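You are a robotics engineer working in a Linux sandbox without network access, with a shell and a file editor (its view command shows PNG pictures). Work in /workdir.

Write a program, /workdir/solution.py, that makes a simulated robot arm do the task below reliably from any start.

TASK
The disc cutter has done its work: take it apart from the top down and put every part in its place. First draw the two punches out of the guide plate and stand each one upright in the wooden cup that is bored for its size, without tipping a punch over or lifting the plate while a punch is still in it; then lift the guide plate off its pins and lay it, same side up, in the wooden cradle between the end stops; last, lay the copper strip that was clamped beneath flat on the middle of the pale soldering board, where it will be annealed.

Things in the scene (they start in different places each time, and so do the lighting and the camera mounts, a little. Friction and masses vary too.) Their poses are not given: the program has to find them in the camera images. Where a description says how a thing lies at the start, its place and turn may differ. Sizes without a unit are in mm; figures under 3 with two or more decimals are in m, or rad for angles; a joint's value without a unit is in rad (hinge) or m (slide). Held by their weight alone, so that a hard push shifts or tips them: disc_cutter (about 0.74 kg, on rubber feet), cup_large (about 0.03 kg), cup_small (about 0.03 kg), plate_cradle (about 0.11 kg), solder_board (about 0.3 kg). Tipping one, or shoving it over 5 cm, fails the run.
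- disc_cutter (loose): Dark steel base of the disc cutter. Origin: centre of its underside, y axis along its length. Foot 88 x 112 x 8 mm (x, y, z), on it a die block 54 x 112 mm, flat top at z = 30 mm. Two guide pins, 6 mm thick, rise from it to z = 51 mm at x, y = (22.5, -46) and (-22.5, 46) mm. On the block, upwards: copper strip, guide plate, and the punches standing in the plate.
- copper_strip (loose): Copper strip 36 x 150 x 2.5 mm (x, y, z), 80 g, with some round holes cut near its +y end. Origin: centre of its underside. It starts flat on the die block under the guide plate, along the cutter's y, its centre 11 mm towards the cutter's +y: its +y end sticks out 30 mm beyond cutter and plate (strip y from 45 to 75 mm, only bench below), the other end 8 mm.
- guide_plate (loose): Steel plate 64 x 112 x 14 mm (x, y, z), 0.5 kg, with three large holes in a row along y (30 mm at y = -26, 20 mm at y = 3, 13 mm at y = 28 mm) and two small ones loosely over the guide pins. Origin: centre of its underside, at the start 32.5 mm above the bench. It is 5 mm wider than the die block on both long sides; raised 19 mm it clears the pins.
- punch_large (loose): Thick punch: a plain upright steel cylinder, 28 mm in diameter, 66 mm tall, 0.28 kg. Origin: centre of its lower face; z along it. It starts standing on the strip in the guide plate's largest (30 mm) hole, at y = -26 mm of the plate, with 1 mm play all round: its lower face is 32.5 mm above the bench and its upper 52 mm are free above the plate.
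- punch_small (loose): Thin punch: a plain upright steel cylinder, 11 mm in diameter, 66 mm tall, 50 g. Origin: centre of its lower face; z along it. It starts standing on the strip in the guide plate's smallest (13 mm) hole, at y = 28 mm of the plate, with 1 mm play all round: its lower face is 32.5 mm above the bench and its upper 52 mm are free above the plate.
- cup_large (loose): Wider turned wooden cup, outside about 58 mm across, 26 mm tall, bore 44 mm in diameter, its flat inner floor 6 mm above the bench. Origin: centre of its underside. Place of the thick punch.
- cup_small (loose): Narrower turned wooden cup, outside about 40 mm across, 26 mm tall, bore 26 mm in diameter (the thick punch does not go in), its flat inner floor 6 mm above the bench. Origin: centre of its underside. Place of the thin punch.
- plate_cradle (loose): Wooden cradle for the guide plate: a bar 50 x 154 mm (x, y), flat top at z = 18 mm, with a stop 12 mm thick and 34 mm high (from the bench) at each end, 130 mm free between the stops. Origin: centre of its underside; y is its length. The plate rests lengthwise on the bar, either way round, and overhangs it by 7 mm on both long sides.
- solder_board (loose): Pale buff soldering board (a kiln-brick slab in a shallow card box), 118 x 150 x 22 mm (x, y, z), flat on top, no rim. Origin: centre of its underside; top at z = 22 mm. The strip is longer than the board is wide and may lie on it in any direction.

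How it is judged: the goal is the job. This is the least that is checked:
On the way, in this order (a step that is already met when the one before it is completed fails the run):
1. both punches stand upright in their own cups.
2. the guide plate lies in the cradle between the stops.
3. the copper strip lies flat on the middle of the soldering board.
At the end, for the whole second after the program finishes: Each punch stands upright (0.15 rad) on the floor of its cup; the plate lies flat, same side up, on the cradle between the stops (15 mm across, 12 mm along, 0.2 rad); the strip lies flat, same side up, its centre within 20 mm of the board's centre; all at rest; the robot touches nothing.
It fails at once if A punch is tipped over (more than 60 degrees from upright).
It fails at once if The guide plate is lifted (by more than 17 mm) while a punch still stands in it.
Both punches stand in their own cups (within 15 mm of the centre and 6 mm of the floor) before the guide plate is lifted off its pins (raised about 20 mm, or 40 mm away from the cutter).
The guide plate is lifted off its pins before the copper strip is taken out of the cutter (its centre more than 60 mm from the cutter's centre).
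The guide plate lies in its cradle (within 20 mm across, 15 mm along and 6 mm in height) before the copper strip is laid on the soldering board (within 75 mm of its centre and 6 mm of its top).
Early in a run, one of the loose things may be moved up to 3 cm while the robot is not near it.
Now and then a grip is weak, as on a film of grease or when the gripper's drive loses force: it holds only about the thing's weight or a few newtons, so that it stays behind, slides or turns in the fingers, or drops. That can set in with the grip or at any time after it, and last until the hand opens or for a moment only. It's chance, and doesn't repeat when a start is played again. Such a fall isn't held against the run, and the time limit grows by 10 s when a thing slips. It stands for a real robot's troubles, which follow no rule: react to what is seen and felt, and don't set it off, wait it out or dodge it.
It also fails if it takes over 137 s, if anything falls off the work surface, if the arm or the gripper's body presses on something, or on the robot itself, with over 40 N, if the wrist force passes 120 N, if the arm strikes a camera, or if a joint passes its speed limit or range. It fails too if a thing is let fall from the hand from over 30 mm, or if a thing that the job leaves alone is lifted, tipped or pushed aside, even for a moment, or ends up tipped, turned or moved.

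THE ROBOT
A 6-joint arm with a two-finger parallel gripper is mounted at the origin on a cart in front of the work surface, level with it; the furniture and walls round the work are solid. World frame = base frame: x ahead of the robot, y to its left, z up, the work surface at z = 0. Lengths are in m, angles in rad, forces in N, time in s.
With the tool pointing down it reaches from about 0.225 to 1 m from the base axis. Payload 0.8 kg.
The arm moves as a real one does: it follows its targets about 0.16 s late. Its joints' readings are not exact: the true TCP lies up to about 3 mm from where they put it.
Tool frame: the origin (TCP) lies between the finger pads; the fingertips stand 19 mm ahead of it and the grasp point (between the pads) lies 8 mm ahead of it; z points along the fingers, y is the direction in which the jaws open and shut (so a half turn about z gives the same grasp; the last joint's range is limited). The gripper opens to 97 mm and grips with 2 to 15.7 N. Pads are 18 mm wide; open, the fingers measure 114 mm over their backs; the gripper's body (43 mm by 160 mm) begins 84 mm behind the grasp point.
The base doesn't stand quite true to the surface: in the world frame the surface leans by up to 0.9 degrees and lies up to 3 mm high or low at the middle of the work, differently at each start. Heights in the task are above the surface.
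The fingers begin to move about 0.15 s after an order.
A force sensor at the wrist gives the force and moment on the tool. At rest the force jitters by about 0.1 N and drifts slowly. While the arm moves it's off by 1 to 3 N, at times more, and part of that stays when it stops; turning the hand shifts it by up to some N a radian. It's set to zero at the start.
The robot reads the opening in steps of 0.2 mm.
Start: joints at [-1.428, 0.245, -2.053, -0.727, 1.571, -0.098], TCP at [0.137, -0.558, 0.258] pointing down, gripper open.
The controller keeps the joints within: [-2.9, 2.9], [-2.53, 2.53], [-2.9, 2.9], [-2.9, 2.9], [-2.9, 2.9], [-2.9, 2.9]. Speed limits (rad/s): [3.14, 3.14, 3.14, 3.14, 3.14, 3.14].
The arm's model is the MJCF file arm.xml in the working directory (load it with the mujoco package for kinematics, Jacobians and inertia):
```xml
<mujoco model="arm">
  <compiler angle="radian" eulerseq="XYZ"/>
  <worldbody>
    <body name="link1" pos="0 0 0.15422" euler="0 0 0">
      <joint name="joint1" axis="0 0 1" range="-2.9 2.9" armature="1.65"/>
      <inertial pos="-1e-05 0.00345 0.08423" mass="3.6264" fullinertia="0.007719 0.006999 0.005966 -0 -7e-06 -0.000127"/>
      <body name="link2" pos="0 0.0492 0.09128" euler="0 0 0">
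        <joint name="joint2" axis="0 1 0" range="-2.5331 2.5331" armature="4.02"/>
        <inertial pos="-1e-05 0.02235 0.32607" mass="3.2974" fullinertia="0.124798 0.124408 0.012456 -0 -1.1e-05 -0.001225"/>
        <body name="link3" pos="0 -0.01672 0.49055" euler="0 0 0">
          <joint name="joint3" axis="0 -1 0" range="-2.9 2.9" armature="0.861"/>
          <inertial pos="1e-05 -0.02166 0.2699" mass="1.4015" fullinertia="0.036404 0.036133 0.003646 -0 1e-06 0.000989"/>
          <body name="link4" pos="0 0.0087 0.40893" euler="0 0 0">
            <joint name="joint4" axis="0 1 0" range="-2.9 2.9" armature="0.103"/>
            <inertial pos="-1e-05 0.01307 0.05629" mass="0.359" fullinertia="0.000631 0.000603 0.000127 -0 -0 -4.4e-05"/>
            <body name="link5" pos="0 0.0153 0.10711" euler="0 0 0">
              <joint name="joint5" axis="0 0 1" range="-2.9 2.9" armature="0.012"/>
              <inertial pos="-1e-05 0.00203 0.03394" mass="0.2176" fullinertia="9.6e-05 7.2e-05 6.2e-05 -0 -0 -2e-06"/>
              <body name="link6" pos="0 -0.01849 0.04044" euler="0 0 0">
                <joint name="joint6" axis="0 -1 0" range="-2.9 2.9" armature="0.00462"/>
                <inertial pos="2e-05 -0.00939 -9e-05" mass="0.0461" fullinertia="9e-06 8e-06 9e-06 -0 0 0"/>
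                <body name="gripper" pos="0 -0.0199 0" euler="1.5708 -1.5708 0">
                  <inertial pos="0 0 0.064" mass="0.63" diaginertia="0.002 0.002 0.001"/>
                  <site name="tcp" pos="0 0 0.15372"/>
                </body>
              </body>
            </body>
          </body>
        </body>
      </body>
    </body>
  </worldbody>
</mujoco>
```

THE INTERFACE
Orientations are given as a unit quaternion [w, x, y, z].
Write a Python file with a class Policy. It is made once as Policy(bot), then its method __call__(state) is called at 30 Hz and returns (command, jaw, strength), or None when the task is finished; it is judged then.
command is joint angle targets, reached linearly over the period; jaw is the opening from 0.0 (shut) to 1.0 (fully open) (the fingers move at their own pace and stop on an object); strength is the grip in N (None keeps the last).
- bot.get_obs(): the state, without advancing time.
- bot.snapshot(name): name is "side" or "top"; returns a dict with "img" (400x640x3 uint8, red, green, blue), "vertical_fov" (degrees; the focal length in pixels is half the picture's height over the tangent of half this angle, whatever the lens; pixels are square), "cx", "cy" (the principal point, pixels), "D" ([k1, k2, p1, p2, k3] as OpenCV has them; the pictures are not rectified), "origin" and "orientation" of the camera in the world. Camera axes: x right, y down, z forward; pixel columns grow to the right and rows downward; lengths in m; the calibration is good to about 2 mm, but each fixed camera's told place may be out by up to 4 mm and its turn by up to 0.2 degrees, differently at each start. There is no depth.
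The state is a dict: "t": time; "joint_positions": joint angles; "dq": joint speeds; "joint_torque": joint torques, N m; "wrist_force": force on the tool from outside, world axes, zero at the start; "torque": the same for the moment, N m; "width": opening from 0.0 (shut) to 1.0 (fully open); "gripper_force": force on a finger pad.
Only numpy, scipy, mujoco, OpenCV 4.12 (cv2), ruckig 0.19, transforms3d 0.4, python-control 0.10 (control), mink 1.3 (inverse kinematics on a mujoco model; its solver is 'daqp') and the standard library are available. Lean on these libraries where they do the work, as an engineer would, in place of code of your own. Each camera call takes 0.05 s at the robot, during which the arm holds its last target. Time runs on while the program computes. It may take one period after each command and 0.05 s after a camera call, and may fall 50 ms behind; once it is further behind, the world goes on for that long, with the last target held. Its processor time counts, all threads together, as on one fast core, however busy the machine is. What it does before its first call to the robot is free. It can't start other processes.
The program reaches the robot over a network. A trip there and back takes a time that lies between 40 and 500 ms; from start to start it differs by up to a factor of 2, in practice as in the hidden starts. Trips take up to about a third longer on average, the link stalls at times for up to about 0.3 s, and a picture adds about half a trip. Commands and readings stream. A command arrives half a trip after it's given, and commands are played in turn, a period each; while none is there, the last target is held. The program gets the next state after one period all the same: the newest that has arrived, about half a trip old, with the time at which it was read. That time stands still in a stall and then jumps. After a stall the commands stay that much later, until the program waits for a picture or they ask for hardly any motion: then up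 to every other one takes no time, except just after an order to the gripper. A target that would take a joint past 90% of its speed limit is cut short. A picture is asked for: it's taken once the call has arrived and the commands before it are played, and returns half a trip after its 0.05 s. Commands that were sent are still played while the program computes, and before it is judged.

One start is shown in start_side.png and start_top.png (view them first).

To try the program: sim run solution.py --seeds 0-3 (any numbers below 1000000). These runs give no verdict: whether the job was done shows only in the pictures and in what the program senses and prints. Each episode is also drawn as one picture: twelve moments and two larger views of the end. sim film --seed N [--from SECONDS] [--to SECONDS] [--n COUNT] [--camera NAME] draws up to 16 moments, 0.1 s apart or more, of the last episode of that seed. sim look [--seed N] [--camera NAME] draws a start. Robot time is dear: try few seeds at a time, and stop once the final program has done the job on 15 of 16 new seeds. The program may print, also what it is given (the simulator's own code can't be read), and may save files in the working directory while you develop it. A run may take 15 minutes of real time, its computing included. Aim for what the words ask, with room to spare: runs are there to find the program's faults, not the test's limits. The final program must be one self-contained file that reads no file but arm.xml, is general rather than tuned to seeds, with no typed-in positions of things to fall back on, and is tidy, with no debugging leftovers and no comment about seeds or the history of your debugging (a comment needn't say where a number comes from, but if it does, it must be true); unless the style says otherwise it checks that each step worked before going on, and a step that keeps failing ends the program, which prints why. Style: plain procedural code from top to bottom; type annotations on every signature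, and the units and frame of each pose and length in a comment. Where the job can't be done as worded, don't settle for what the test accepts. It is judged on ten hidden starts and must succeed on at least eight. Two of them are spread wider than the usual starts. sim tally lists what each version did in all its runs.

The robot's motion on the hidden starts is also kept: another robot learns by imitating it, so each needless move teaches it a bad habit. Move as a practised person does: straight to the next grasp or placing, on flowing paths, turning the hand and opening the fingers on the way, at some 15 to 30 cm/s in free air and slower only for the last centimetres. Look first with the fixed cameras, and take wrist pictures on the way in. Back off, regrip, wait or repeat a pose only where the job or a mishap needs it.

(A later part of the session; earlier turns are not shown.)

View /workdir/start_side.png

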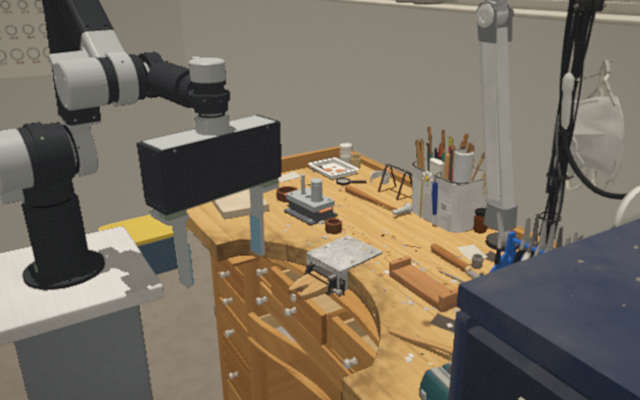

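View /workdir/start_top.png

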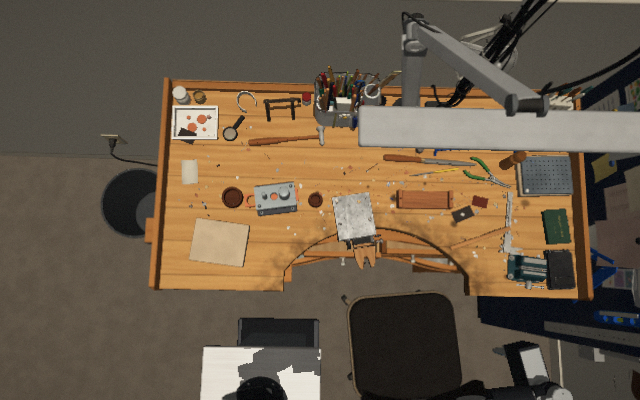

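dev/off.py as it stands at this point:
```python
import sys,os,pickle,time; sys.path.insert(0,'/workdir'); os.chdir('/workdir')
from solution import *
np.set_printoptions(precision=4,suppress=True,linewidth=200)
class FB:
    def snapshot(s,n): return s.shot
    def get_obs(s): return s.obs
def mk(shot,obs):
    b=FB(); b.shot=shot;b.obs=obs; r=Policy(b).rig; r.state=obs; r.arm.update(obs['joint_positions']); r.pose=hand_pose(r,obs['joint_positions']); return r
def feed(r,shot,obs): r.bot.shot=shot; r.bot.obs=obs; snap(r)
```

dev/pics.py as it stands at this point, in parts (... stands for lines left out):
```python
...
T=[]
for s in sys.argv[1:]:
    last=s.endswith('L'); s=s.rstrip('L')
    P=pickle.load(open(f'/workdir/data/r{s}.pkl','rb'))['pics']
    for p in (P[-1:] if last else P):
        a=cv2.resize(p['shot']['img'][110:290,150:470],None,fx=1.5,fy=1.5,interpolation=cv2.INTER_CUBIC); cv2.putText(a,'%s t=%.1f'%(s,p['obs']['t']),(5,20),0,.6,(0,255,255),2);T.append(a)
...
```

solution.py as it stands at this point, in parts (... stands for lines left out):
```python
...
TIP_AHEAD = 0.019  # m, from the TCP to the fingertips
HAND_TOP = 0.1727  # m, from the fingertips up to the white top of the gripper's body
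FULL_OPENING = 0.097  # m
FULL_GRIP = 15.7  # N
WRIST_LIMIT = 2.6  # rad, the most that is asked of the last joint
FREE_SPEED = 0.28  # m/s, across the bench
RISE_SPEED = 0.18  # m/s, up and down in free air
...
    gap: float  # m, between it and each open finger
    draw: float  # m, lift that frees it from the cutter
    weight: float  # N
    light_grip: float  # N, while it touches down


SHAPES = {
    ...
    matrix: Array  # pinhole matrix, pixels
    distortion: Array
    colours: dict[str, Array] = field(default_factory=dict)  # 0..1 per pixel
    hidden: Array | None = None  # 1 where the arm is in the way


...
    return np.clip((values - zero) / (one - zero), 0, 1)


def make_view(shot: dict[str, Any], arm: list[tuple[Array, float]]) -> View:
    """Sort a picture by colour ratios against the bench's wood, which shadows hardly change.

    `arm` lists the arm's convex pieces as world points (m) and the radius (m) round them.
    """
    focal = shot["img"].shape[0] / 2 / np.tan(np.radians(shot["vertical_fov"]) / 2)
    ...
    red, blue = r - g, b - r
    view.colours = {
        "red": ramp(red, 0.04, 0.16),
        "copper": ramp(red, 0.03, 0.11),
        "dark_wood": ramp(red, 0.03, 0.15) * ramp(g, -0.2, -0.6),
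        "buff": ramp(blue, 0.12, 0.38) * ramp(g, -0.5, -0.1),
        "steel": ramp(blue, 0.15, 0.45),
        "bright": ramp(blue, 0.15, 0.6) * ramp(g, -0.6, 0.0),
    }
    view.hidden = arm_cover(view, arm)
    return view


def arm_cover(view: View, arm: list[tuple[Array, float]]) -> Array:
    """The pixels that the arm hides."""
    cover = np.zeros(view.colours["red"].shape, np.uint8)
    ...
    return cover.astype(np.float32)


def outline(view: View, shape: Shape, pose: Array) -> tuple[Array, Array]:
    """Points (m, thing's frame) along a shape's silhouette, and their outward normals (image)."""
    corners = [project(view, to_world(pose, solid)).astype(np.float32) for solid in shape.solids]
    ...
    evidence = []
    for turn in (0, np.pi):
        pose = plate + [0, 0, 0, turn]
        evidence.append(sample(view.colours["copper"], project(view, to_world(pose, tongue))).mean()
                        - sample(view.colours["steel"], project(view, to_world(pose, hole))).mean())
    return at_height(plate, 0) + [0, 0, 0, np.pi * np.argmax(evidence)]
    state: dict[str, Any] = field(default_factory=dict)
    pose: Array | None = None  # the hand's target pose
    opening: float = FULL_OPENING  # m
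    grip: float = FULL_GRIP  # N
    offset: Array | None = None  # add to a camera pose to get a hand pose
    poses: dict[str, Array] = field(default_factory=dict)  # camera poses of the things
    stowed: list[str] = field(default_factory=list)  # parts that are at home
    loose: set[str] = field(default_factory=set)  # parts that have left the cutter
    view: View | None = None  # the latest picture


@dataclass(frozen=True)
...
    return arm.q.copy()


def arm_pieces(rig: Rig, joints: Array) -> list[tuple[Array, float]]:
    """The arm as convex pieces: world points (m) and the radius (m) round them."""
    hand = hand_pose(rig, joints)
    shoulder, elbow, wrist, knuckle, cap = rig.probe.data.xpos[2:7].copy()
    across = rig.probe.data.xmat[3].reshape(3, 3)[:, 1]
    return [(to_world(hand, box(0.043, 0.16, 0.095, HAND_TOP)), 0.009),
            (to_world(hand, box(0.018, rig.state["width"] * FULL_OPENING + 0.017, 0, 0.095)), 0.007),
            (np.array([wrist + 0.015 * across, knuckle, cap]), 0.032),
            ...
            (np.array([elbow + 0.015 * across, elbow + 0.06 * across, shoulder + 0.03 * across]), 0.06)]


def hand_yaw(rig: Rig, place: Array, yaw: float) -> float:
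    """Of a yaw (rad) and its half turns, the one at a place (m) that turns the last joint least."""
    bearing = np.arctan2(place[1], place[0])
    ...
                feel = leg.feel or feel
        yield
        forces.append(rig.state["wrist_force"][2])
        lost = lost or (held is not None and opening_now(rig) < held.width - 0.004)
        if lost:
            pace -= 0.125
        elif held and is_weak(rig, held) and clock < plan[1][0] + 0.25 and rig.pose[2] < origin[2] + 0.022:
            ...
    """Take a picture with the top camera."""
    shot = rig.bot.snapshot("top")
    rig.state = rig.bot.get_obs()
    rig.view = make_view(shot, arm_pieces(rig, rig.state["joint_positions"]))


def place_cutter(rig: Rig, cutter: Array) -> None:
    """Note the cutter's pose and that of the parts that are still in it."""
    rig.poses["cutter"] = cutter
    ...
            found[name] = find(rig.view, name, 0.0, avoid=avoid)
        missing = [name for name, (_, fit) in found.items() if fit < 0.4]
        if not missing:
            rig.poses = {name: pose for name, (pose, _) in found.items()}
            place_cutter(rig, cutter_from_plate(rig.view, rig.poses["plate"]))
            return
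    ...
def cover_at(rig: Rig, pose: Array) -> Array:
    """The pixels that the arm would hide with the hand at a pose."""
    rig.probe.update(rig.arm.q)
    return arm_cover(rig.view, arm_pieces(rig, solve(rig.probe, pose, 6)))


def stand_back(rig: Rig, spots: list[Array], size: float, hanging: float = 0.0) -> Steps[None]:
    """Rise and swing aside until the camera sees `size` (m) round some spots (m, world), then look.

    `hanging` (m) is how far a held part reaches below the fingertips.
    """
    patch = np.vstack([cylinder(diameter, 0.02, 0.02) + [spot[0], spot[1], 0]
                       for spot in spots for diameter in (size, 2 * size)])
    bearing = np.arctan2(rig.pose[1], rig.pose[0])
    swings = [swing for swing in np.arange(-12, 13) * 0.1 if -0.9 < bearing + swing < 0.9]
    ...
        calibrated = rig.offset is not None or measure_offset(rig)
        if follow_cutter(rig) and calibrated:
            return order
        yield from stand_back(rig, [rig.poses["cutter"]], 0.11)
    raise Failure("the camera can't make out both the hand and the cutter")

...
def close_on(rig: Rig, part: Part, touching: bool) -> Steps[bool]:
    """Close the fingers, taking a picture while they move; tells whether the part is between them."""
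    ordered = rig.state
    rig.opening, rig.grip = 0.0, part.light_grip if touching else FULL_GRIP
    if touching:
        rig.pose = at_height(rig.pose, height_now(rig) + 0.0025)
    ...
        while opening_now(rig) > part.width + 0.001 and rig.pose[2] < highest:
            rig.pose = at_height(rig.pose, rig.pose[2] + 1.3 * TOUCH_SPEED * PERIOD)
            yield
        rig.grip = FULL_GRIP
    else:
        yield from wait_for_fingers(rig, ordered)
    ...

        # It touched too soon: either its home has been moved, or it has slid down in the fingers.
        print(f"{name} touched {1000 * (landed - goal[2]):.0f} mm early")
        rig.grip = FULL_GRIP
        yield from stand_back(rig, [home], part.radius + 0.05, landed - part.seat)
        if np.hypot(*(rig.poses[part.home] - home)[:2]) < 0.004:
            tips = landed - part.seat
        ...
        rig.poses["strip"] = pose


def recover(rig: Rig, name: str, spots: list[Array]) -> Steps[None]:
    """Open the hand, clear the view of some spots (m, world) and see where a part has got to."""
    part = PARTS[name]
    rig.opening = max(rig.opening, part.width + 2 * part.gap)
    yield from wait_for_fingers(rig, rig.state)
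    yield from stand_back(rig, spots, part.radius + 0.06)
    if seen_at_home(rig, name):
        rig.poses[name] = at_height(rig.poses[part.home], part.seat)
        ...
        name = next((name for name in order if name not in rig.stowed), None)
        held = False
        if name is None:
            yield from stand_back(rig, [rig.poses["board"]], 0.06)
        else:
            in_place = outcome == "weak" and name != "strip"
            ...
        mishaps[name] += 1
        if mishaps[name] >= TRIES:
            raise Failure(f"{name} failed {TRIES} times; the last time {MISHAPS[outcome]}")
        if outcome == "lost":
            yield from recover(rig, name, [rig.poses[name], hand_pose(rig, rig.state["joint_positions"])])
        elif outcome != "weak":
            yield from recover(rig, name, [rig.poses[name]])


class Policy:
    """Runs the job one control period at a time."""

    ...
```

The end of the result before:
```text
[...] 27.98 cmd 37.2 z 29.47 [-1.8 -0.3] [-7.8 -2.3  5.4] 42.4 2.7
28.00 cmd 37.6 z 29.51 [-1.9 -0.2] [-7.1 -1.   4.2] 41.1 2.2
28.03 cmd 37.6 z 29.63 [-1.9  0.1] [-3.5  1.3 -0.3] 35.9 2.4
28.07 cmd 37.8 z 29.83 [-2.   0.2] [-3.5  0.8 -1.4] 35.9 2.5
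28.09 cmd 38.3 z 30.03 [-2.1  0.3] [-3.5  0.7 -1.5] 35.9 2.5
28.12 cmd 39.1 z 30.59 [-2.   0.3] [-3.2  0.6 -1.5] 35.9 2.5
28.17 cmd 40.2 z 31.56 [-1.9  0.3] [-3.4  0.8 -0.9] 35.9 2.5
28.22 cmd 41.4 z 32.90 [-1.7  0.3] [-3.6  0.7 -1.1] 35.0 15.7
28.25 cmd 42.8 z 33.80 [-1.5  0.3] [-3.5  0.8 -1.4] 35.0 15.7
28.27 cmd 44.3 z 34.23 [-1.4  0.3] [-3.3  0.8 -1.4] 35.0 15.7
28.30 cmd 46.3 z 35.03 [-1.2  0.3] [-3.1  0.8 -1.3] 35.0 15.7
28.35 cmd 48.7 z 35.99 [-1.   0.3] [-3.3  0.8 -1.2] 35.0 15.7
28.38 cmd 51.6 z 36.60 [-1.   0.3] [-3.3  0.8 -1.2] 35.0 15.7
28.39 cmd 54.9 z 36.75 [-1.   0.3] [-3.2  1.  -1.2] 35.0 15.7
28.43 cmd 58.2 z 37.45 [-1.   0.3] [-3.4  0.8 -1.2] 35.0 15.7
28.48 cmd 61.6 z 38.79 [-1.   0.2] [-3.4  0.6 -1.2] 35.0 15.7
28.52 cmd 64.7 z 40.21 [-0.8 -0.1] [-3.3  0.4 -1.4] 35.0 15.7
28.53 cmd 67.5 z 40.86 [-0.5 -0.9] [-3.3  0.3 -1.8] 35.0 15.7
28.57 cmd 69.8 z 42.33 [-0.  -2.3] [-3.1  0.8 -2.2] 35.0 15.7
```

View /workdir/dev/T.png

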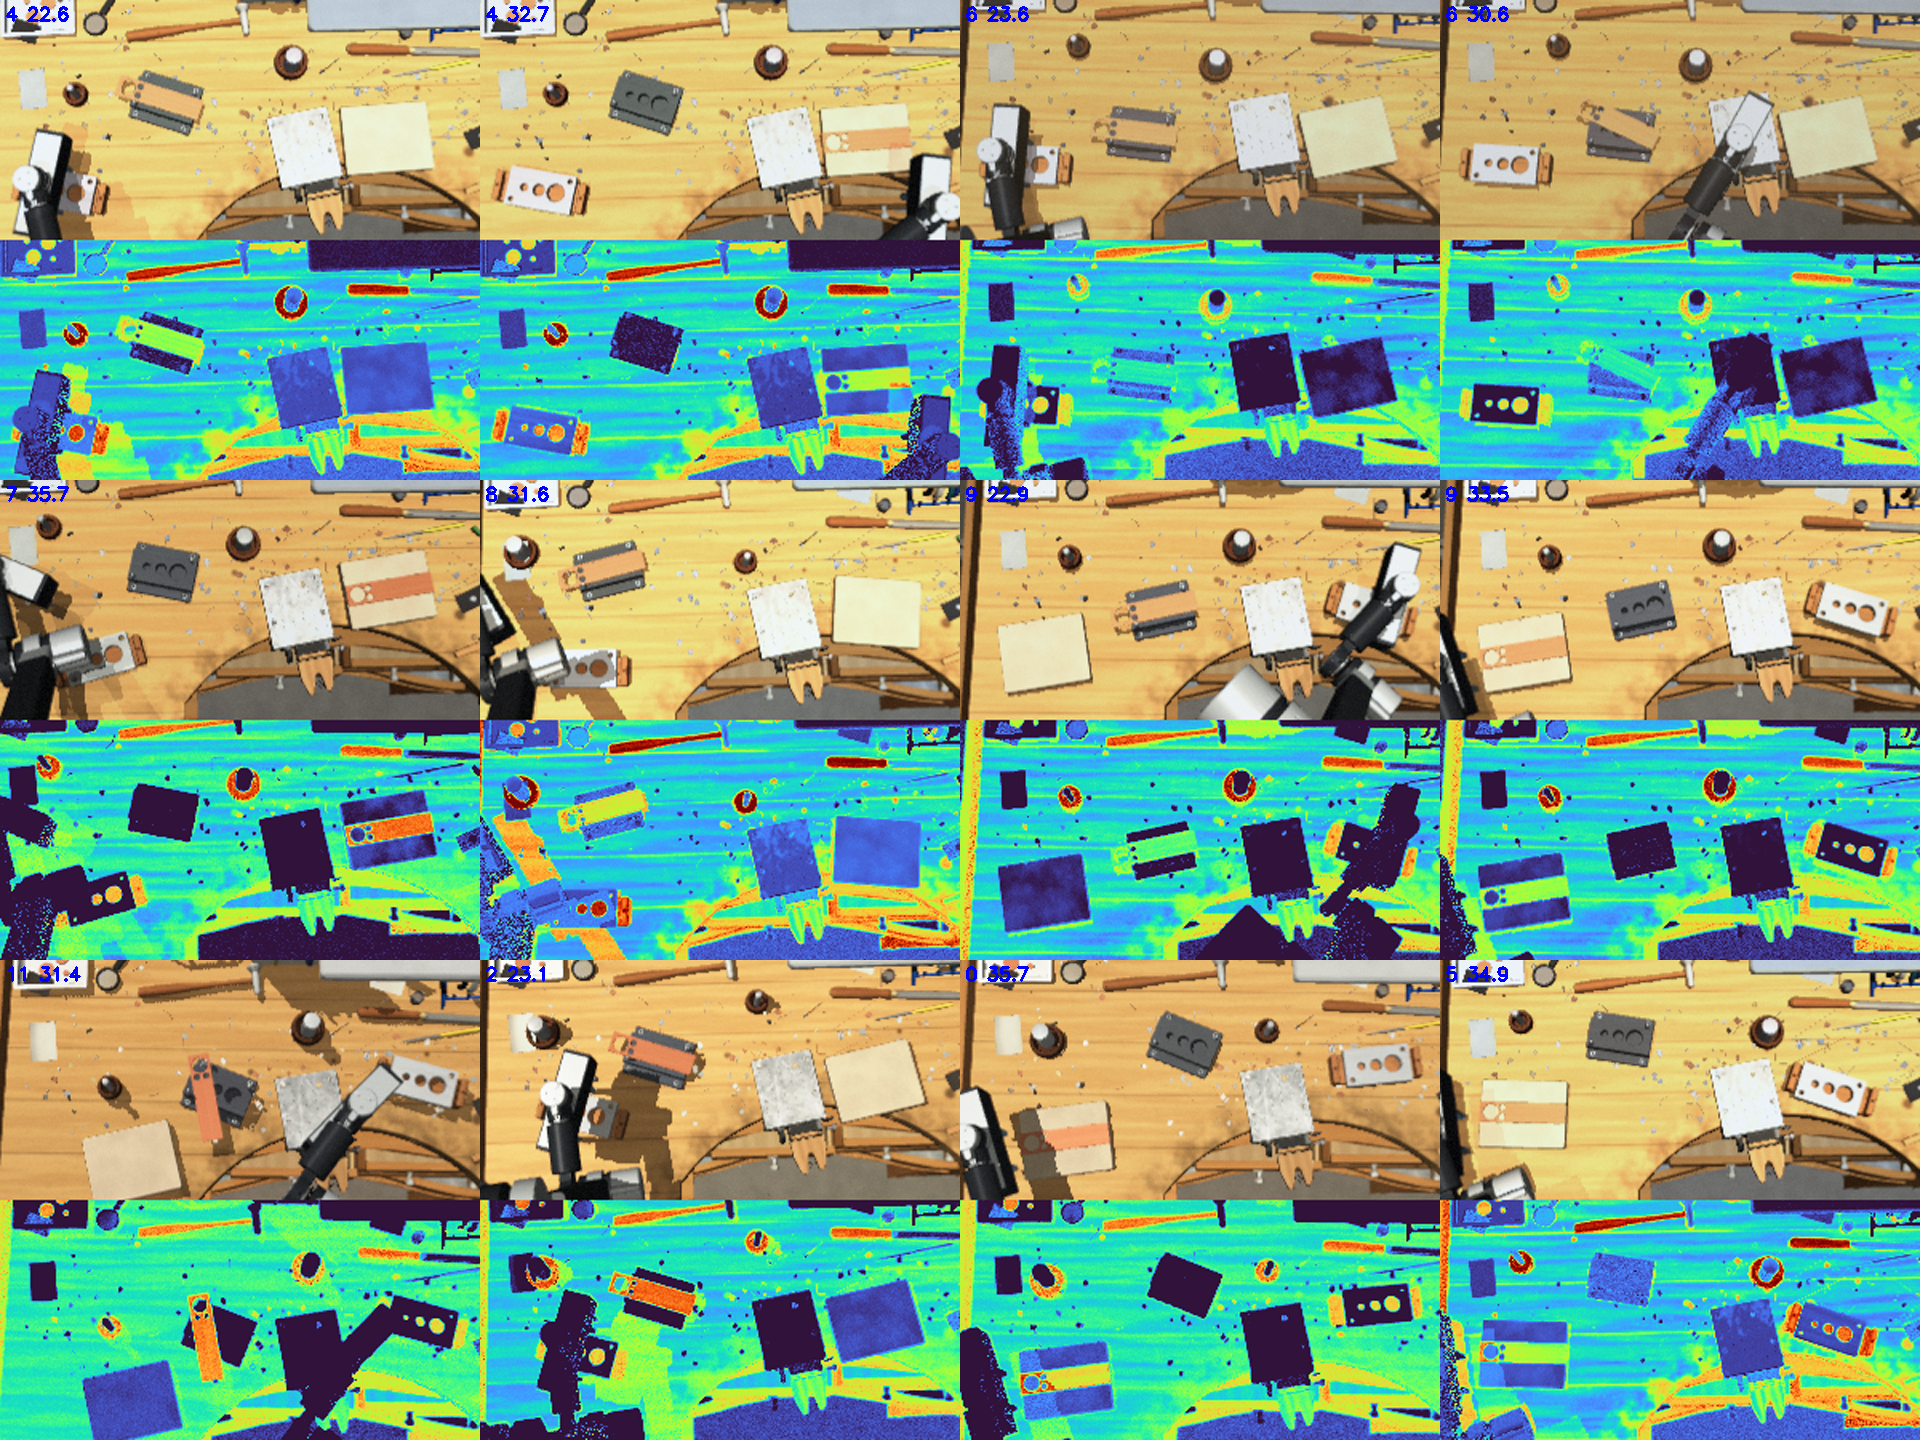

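```bash
cd /workdir; python - <<'E'
s=open('solution.py').read()
def rep(a,b):
    global s
    assert s.count(a)==1,a
    s=s.replace(a,b)
def between(a,b,new):
    global s
    i=s.index(a); j=s.index(b,i); s=s[:i]+new+s[j:]
rep('''    light_grip: float  # N, while it touches down
''','''    grip: float  # N, while it is carried
    light_grip: float  # N, while it touches down
''')
between("PARTS = {","HOMES =",'''PARTS = {
    "punch_large": Part(home="cup_large", start=(0, -0.026, 0.0325), seat=0.006, width=0.028, height=0.066,
                        radius=0.014, tips=0.036, gap=0.012, draw=0.014, weight=2.8, grip=15.7, light_grip=7.0),
    "punch_small": Part(home="cup_small", start=(0, 0.028, 0.0325), seat=0.006, width=0.011, height=0.066,
                        radius=0.006, tips=0.036, gap=0.013, draw=0.014, weight=0.5, grip=15.7, light_grip=3.0),
    "plate": Part(home="cradle", start=(0, 0, 0.0325), seat=0.018, width=0.064, height=0.014,
                  radius=0.065, tips=-0.006, gap=0.013, draw=0.019, weight=4.9, grip=15.7, light_grip=12.0),
    # A hard or changing grip squeezes the strip's thin edge out from between the fingertips.
    "strip": Part(home="board", start=(0, 0.011, 0.030), seat=0.022, width=0.036, height=0.0025,
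                  radius=0.077, tips=0.0, gap=0.005, draw=0.005, weight=0.8, grip=4.0, light_grip=4.0),
}
''')
rep("FULL_GRIP = 15.7  # N\n","")
rep("grip: float = FULL_GRIP  # N","grip: float = 10.0  # N")
rep("0.0, part.light_grip if touching else FULL_GRIP","0.0, part.grip")
rep('''            yield
        rig.grip = FULL_GRIP
''','''            yield
''')
rep("rig.grip = FULL_GRIP","rig.grip = part.grip")
rep('''    hidden: Array | None = None''','''    redness: Array | None = None  # log of red over green, 0 on the bench's wood
    hidden: Array | None = None''')
rep('''        "copper": ramp(red, 0.03, 0.11),
''','''        "lit": ramp(g, -0.5, -0.35),
''')
rep('''    view.hidden = arm_cover(view, arm)
''','''    view.redness = cv2.GaussianBlur(red, (0, 0), 0.8)
    view.hidden = arm_cover(view, arm)
''')
between("def arm_cover","def outline",'''def silhouette(view: View, solids: list[Array]) -> Array:
    """1 on the pixels covered by convex solids, given as world points (m)."""
    cover = np.zeros(view.redness.shape, np.uint8)
    for points in solids:
        cv2.fillConvexPoly(cover, cv2.convexHull(project(view, points).round().astype(np.int32)), 1)
    return cover.astype(np.float32)


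def copper(view: View, first: View, cutter: Array, board: Array) -> Array:
    """Where the strip shows (0..1 per pixel), given the first picture and two poses.

    Bright light bleaches copper to nearly the bench's colour. So on the cutter and the board any
    warm colour counts, and elsewhere only what is redder than the bench and than it was at first.
    """
    pale = silhouette(view, [to_world(cutter, box(0.08, 0.106, 0.01, 0.03)),
                             to_world(board, box(0.11, 0.142, 0.022, 0.022))])
    was_there = silhouette(view, [to_world(cutter, box(0.06, 0.19, 0.03, 0.03))])
    gain = view.redness - np.maximum(first.redness, 0) * (1 - was_there)
    return (1 - view.colours["steel"]) * np.maximum(pale, ramp(gain, 0.02, 0.07) * view.colours["lit"])


''')
rep("arm: list[tuple[Array, float]]) -> View:","arm: list[Array]) -> View:")
rep("`arm` lists the arm's convex pieces as world points (m) and the radius (m) round them.","`arm` lists the arm's convex pieces as world points (m).")
rep("view.hidden = arm_cover(view, arm)","view.hidden = silhouette(view, arm)")
rep("return arm_cover(rig.view,","return silhouette(rig.view,")
rep('''-> list[tuple[Array, float]]:
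    """The arm as convex pieces: world points (m) and the radius (m) round them."""''','''-> list[Array]:
    """The arm as convex pieces of world points (m), a little wider than it is when seen from above."""''')
between("    return [(to_world(hand, box(0.043","def hand_yaw",'''    cores = [(to_world(hand, box(0.043, 0.16, 0.095, HAND_TOP)), 0.009),
             (to_world(hand, box(0.018, opening_now(rig) + 0.017, 0, 0.095)), 0.007),
             ([wrist + 0.015 * across, knuckle, cap], 0.032),
             ([wrist - 0.055 * across, wrist + 0.005 * across], 0.036),
             ([wrist - 0.02 * across, elbow - 0.02 * across], 0.034),
             ([elbow + 0.015 * across, elbow + 0.06 * across, shoulder + 0.03 * across], 0.06)]
    return [np.vstack([point + cylinder(2 * radius, 0, 0) for point in core]) for core, radius in cores]


''')
rep('sample(view.colours["copper"], project(view, to_world(pose, tongue)))','sample(view.colours["red"], project(view, to_world(pose, tongue)))')
rep('''    view: View | None = None  # the latest picture
''','''    lost_at: Array | None = None  # the hand's pose when a part last left the fingers
    first: View | None = None  # the picture in which everything was found
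    view: View | None = None  # the latest picture
''')
rep('''arm_pieces(rig, rig.state["joint_positions"]))
''','''arm_pieces(rig, rig.state["joint_positions"]))
    if "plate" in rig.loose:
        rig.view.colours["copper"] = copper(rig.view, rig.first, rig.poses["cutter"], rig.poses["board"])
''')
rep('''            rig.poses = {name''','''            rig.first = rig.view
            rig.poses = {name''')
rep('''        lost = lost or (held is not None and opening_now(rig) < held.width - 0.004)
''','''        if held and not lost and opening_now(rig) < held.width - 0.004:
            lost, rig.lost_at = True, hand_pose(rig, rig.state["joint_positions"])
''')
between('''        if outcome == "lost":
            yield from recover''',"class Policy",'''        if outcome != "weak":
            yield from recover(rig, name, rig.lost_at if outcome == "lost" else rig.poses[name])


''')
rep("name: str, spots: list[Array])","name: str, spot: Array)")
rep("clear the view of some spots (m, world)","clear the view of a spot (m, world)")
rep("stand_back(rig, spots, part.radius + 0.06)","stand_back(rig, spot, 0.13)")
rep("rig: Rig, spots: list[Array], size","rig: Rig, spot: Array, size")
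rep("round some spots (m","round a spot (m")
rep('''+ [spot[0], spot[1], 0]
                       for spot in spots for diameter''','''+ [spot[0], spot[1], 0] for diameter''')
rep('[rig.poses["cutter"]], 0.11','rig.poses["cutter"], 0.11'); rep('[rig.poses["board"]], 0.06','rig.poses["board"], 0.06'); rep("[home], part.radius","home, part.radius")
open('solution.py','w').write(s)
E
cd dev; OMP_NUM_THREADS=1 python - <<'E'
from off import *
T=[]
for s in range(12):
    D=pickle.load(open(f'data/r{s}.pkl','rb')); P=D['pics']; r=mk(P[0]['shot'],P[0]['obs']); survey(r); p0={k:v.copy() for k,v in r.poses.items()}
    out=[]
    for p in P[1:4]:
        feed(r,p['shot'],p['obs']); look(r); out.append('%.1f:%s'%(p['obs']['t'],[k for k in HOMES if np.hypot(*(r.poses[k]-p0[k])[:2])>.005]))
    print(s,out)
    for i,p in enumerate(P):
        if 'plate' in p['stowed']:
            r.poses=p['poses']; r.loose={'plate'}; feed(r,p['shot'],p['obs'])
            x,f=find(r.view,'strip',.025); st=np.array([*to_world(r.poses['cutter'],PARTS['strip'].start),r.poses['cutter'][3]]); fo=follow(r,'strip',st)
            print('    %.1f'%p['obs']['t'],x if x is None else x.round(3),'%.2f'%f,'follow',None if fo is None else (to_local(st,fo)*1e3).round(1),'%.2f'%fit_outline(r.view,'strip',st)[1],seen_at_home(r,'strip'),seen_at_home(r,'plate'))
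            if (s,i) in ((4,7),(4,9),(6,7),(6,9),(6,11),(8,9),(9,7),(9,9),(11,9),(2,7),(0,10),(5,9)):
                im=p['shot']['img'][130:280,170:470]; T.append(cv2.resize(np.vstack([im[...,::-1],np.repeat(r.view.colours['copper'][130:280,170:470,None]*255,3,2).astype(np.uint8)]),None,fx=1.6,fy=1.6))
while len(T)<12:T.append(T[0]*0)
cv2.imwrite('dev/T.png',np.vstack([np.hstack(T[i:i+4]) for i in range(0,12,4)]))
E
```

View /workdir/dev/T.png

```text
0 ["3.8:['cup_small']", "4.8:['cup_small']", "9.2:['cup_small']"]
    24.7 [ 0.625 -0.074  0.025 -0.389] 0.97 follow [0.7 0.9 0. ] 0.97 False None
    29.3 [ 0.625 -0.074  0.025 -0.388] 0.96 follow [0. 0. 0.] 0.96 None True
    33.9 [0.455 0.119 0.025 0.127] 0.95 follow None 0.00 None True
    35.7 [0.45  0.117 0.025 0.139] 0.89 follow None 0.00 True True
1 ['4.0:[]', "5.9:['cup_large']", "8.1:['cup_large']"]
    26.2 [0.604 0.026 0.025 0.363] 0.89 follow [-0.2 -0.5  0. ] 0.89 False None
    30.4 [0.604 0.026 0.025 0.361] 0.82 follow [0. 0. 0.] 0.89 False None
    35.9 None 0.00 follow None 0.00 None True
    37.8 [ 0.515 -0.403  0.025  0.163] 1.00 follow None 0.00 None True
2 ["3.8:['cradle']", "4.9:['cradle']", "9.4:['cradle']"]
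    23.1 [ 0.587 -0.005  0.025 -0.327] 0.99 follow [0.6 1.4 0. ] 0.99 False None
    26.9 [ 0.588  0.     0.025 -0.319] 0.77 follow [0.1 7.2 0. ] 0.77 False None
    32.7 None 0.00 follow None 0.00 None True
    36.0 [ 0.531 -0.395  0.025  0.208] 0.88 follow None 0.00 True True
3 ['3.7:[]', "4.9:['cup_large']", "9.3:['cup_large']"]
    38.0 [ 0.576 -0.048  0.025  0.068] 0.95 follow [-0.2  0.5  0. ] 0.95 False None
    42.2 [ 0.576 -0.048  0.025  0.07 ] 1.00 follow [0. 0. 0.] 1.00 False True
    47.8 [ 0.533 -0.454  0.025 -1.354] 0.13 follow None 0.00 None True
    50.0 [ 0.528 -0.395  0.025  0.233] 1.00 follow None 0.00 True True
4 ['3.8:[]', "5.0:['cup_large']", "9.1:['cup_large']"]
    22.6 [ 0.601  0.004  0.025 -0.337] 0.93 follow [ 0.2 -0.4  0. ] 0.93 False None
    26.2 [ 0.601  0.004  0.025 -0.335] 0.96 follow [0. 0. 0.] 0.96 False True
    32.7 [ 0.515 -0.384  0.025  0.042] 0.98 follow None 0.00 True True
    35.1 [ 0.516 -0.383  0.025  0.045] 0.96 follow None 0.00 True True
    39.5 [ 0.516 -0.383  0.025  0.045] 0.96 follow None 0.00 True True
    42.4 [ 0.516 -0.383  0.025  0.045] 0.96 follow None 0.00 True True
    46.8 [ 0.516 -0.383  0.025  0.045] 0.96 follow None 0.00 True True
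    50.7 [ 0.516 -0.383  0.025  0.045] 0.96 follow None 0.00 True True
    54.6 [ 0.516 -0.383  0.025  0.045] 0.96 follow None 0.00 True True
    57.6 [ 0.516 -0.383  0.025  0.045] 0.97 follow None 0.00 True True
    61.8 [ 0.516 -0.383  0.025  0.045] 0.96 follow None 0.00 True True
5 ["3.8:['cup_small']", "4.8:['cup_small']", "9.5:['cup_small']"]
    24.4 [ 0.628 -0.011  0.025 -0.185] 0.83 follow [0.2 0.7 0. ] 0.83 False None
    29.2 [ 0.627 -0.013  0.025 -0.183] 0.82 follow [0. 0. 0.] 0.86 False True
    34.9 [ 0.491  0.148  0.025 -0.046] 0.90 follow None 0.06 True True
6 ['3.7:[]', "4.9:['cup_large']", "9.1:['cup_large']"]
    23.6 [ 0.508 -0.022  0.025 -0.089] 0.63 follow None 0.64 False None
    27.1 [ 0.507 -0.021  0.025 -0.052] 0.54 follow None 0.74 False True
    30.6 [ 0.522 -0.028  0.025 -0.393] 0.58 follow None 0.13 False True
    34.3 [ 0.522 -0.029  0.025 -0.392] 0.57 follow None 0.11 False True
    37.7 [ 0.522 -0.029  0.025 -0.391] 0.56 follow None 0.13 False True
    42.0 [ 0.522 -0.029  0.025 -0.397] 0.61 follow None 0.14 False True
    45.2 [ 0.522 -0.029  0.025 -0.393] 0.61 follow None 0.14 False True
    49.0 [ 0.522 -0.028  0.025 -0.386] 0.57 follow None 0.10 False True
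    52.1 [ 0.522 -0.028  0.025 -0.384] 0.60 follow None 0.12 False True
    55.4 [ 0.522 -0.028  0.025 -0.389] 0.56 follow None 0.51 False True
7 ["4.1:['board']", "5.2:['board']", "9.0:['board']"]
    23.2 [ 0.587 -0.004  0.025 -0.217] 0.91 follow [1.5 0.3 0. ] 0.92 False None
    26.7 [ 0.587 -0.004  0.025 -0.215] 0.90 follow [0. 0. 0.] 0.92 False None
    35.1 [ 0.545 -0.404  0.025  0.158] 0.97 follow None 0.00 True None
    35.7 [ 0.545 -0.405  0.025  0.158] 0.97 follow None 0.00 True None
8 ["4.2:['cup_large']", "5.4:['cup_large']", "10.1:['cup_large']"]
    23.7 [0.606 0.073 0.025 0.224] 0.88 follow [1.1 0.8 0. ] 0.85 False None
    27.9 [0.605 0.072 0.025 0.251] 0.89 follow [0. 0. 0.] 0.86 False None
    31.6 [0.605 0.072 0.025 0.24 ] 0.82 follow [0.  0.4 0. ] 0.84 False None
    35.6 [0.604 0.072 0.025 0.267] 0.90 follow [0. 0. 0.] 0.89 False None
    43.2 [ 0.512 -0.406  0.025 -0.105] 0.98 follow None 0.00 True True
9 ["3.7:['cup_small']", "4.8:['cup_small']", "8.8:['cup_small']"]
    22.9 [ 0.527 -0.029  0.025  0.233] 0.81 follow [-0.4  3.6  0. ] 0.79 False None
    27.6 [ 0.526 -0.027  0.025  0.237] 0.65 follow [-1.2  3.9  0. ] 0.70 False True
    33.5 [0.449 0.161 0.025 0.176] 0.95 follow None 0.00 True True
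10 ['3.5:[]', "4.5:['board']", "9.4:['board']"]
    24.1 [ 0.567 -0.057  0.025 -0.28 ] 0.99 follow [0.4 0.6 0. ] 0.99 False None
    28.4 [ 0.567 -0.057  0.025 -0.28 ] 0.93 follow [0. 0. 0.] 0.96 False True
    34.0 [0.434 0.182 0.025 0.057] 1.00 follow None 0.00 True True
11 ["3.5:['cup_large']", "4.8:['cup_large']", "8.6:['cup_large']"]
    22.9 [ 0.54  -0.075  0.025 -0.376] 0.96 follow [-0.2  0.6  0. ] 0.97 False None
    27.7 [ 0.543 -0.068  0.025 -0.38 ] 0.75 follow [0. 0. 0.] 0.71 None True
    31.4 [ 0.525 -0.062  0.025 -1.391] 0.97 follow None 0.04 False None
    36.9 None 0.00 follow None 0.00 None True
    43.8 [0.413 0.039 0.025 0.245] 0.69 follow None 0.00 True True
```

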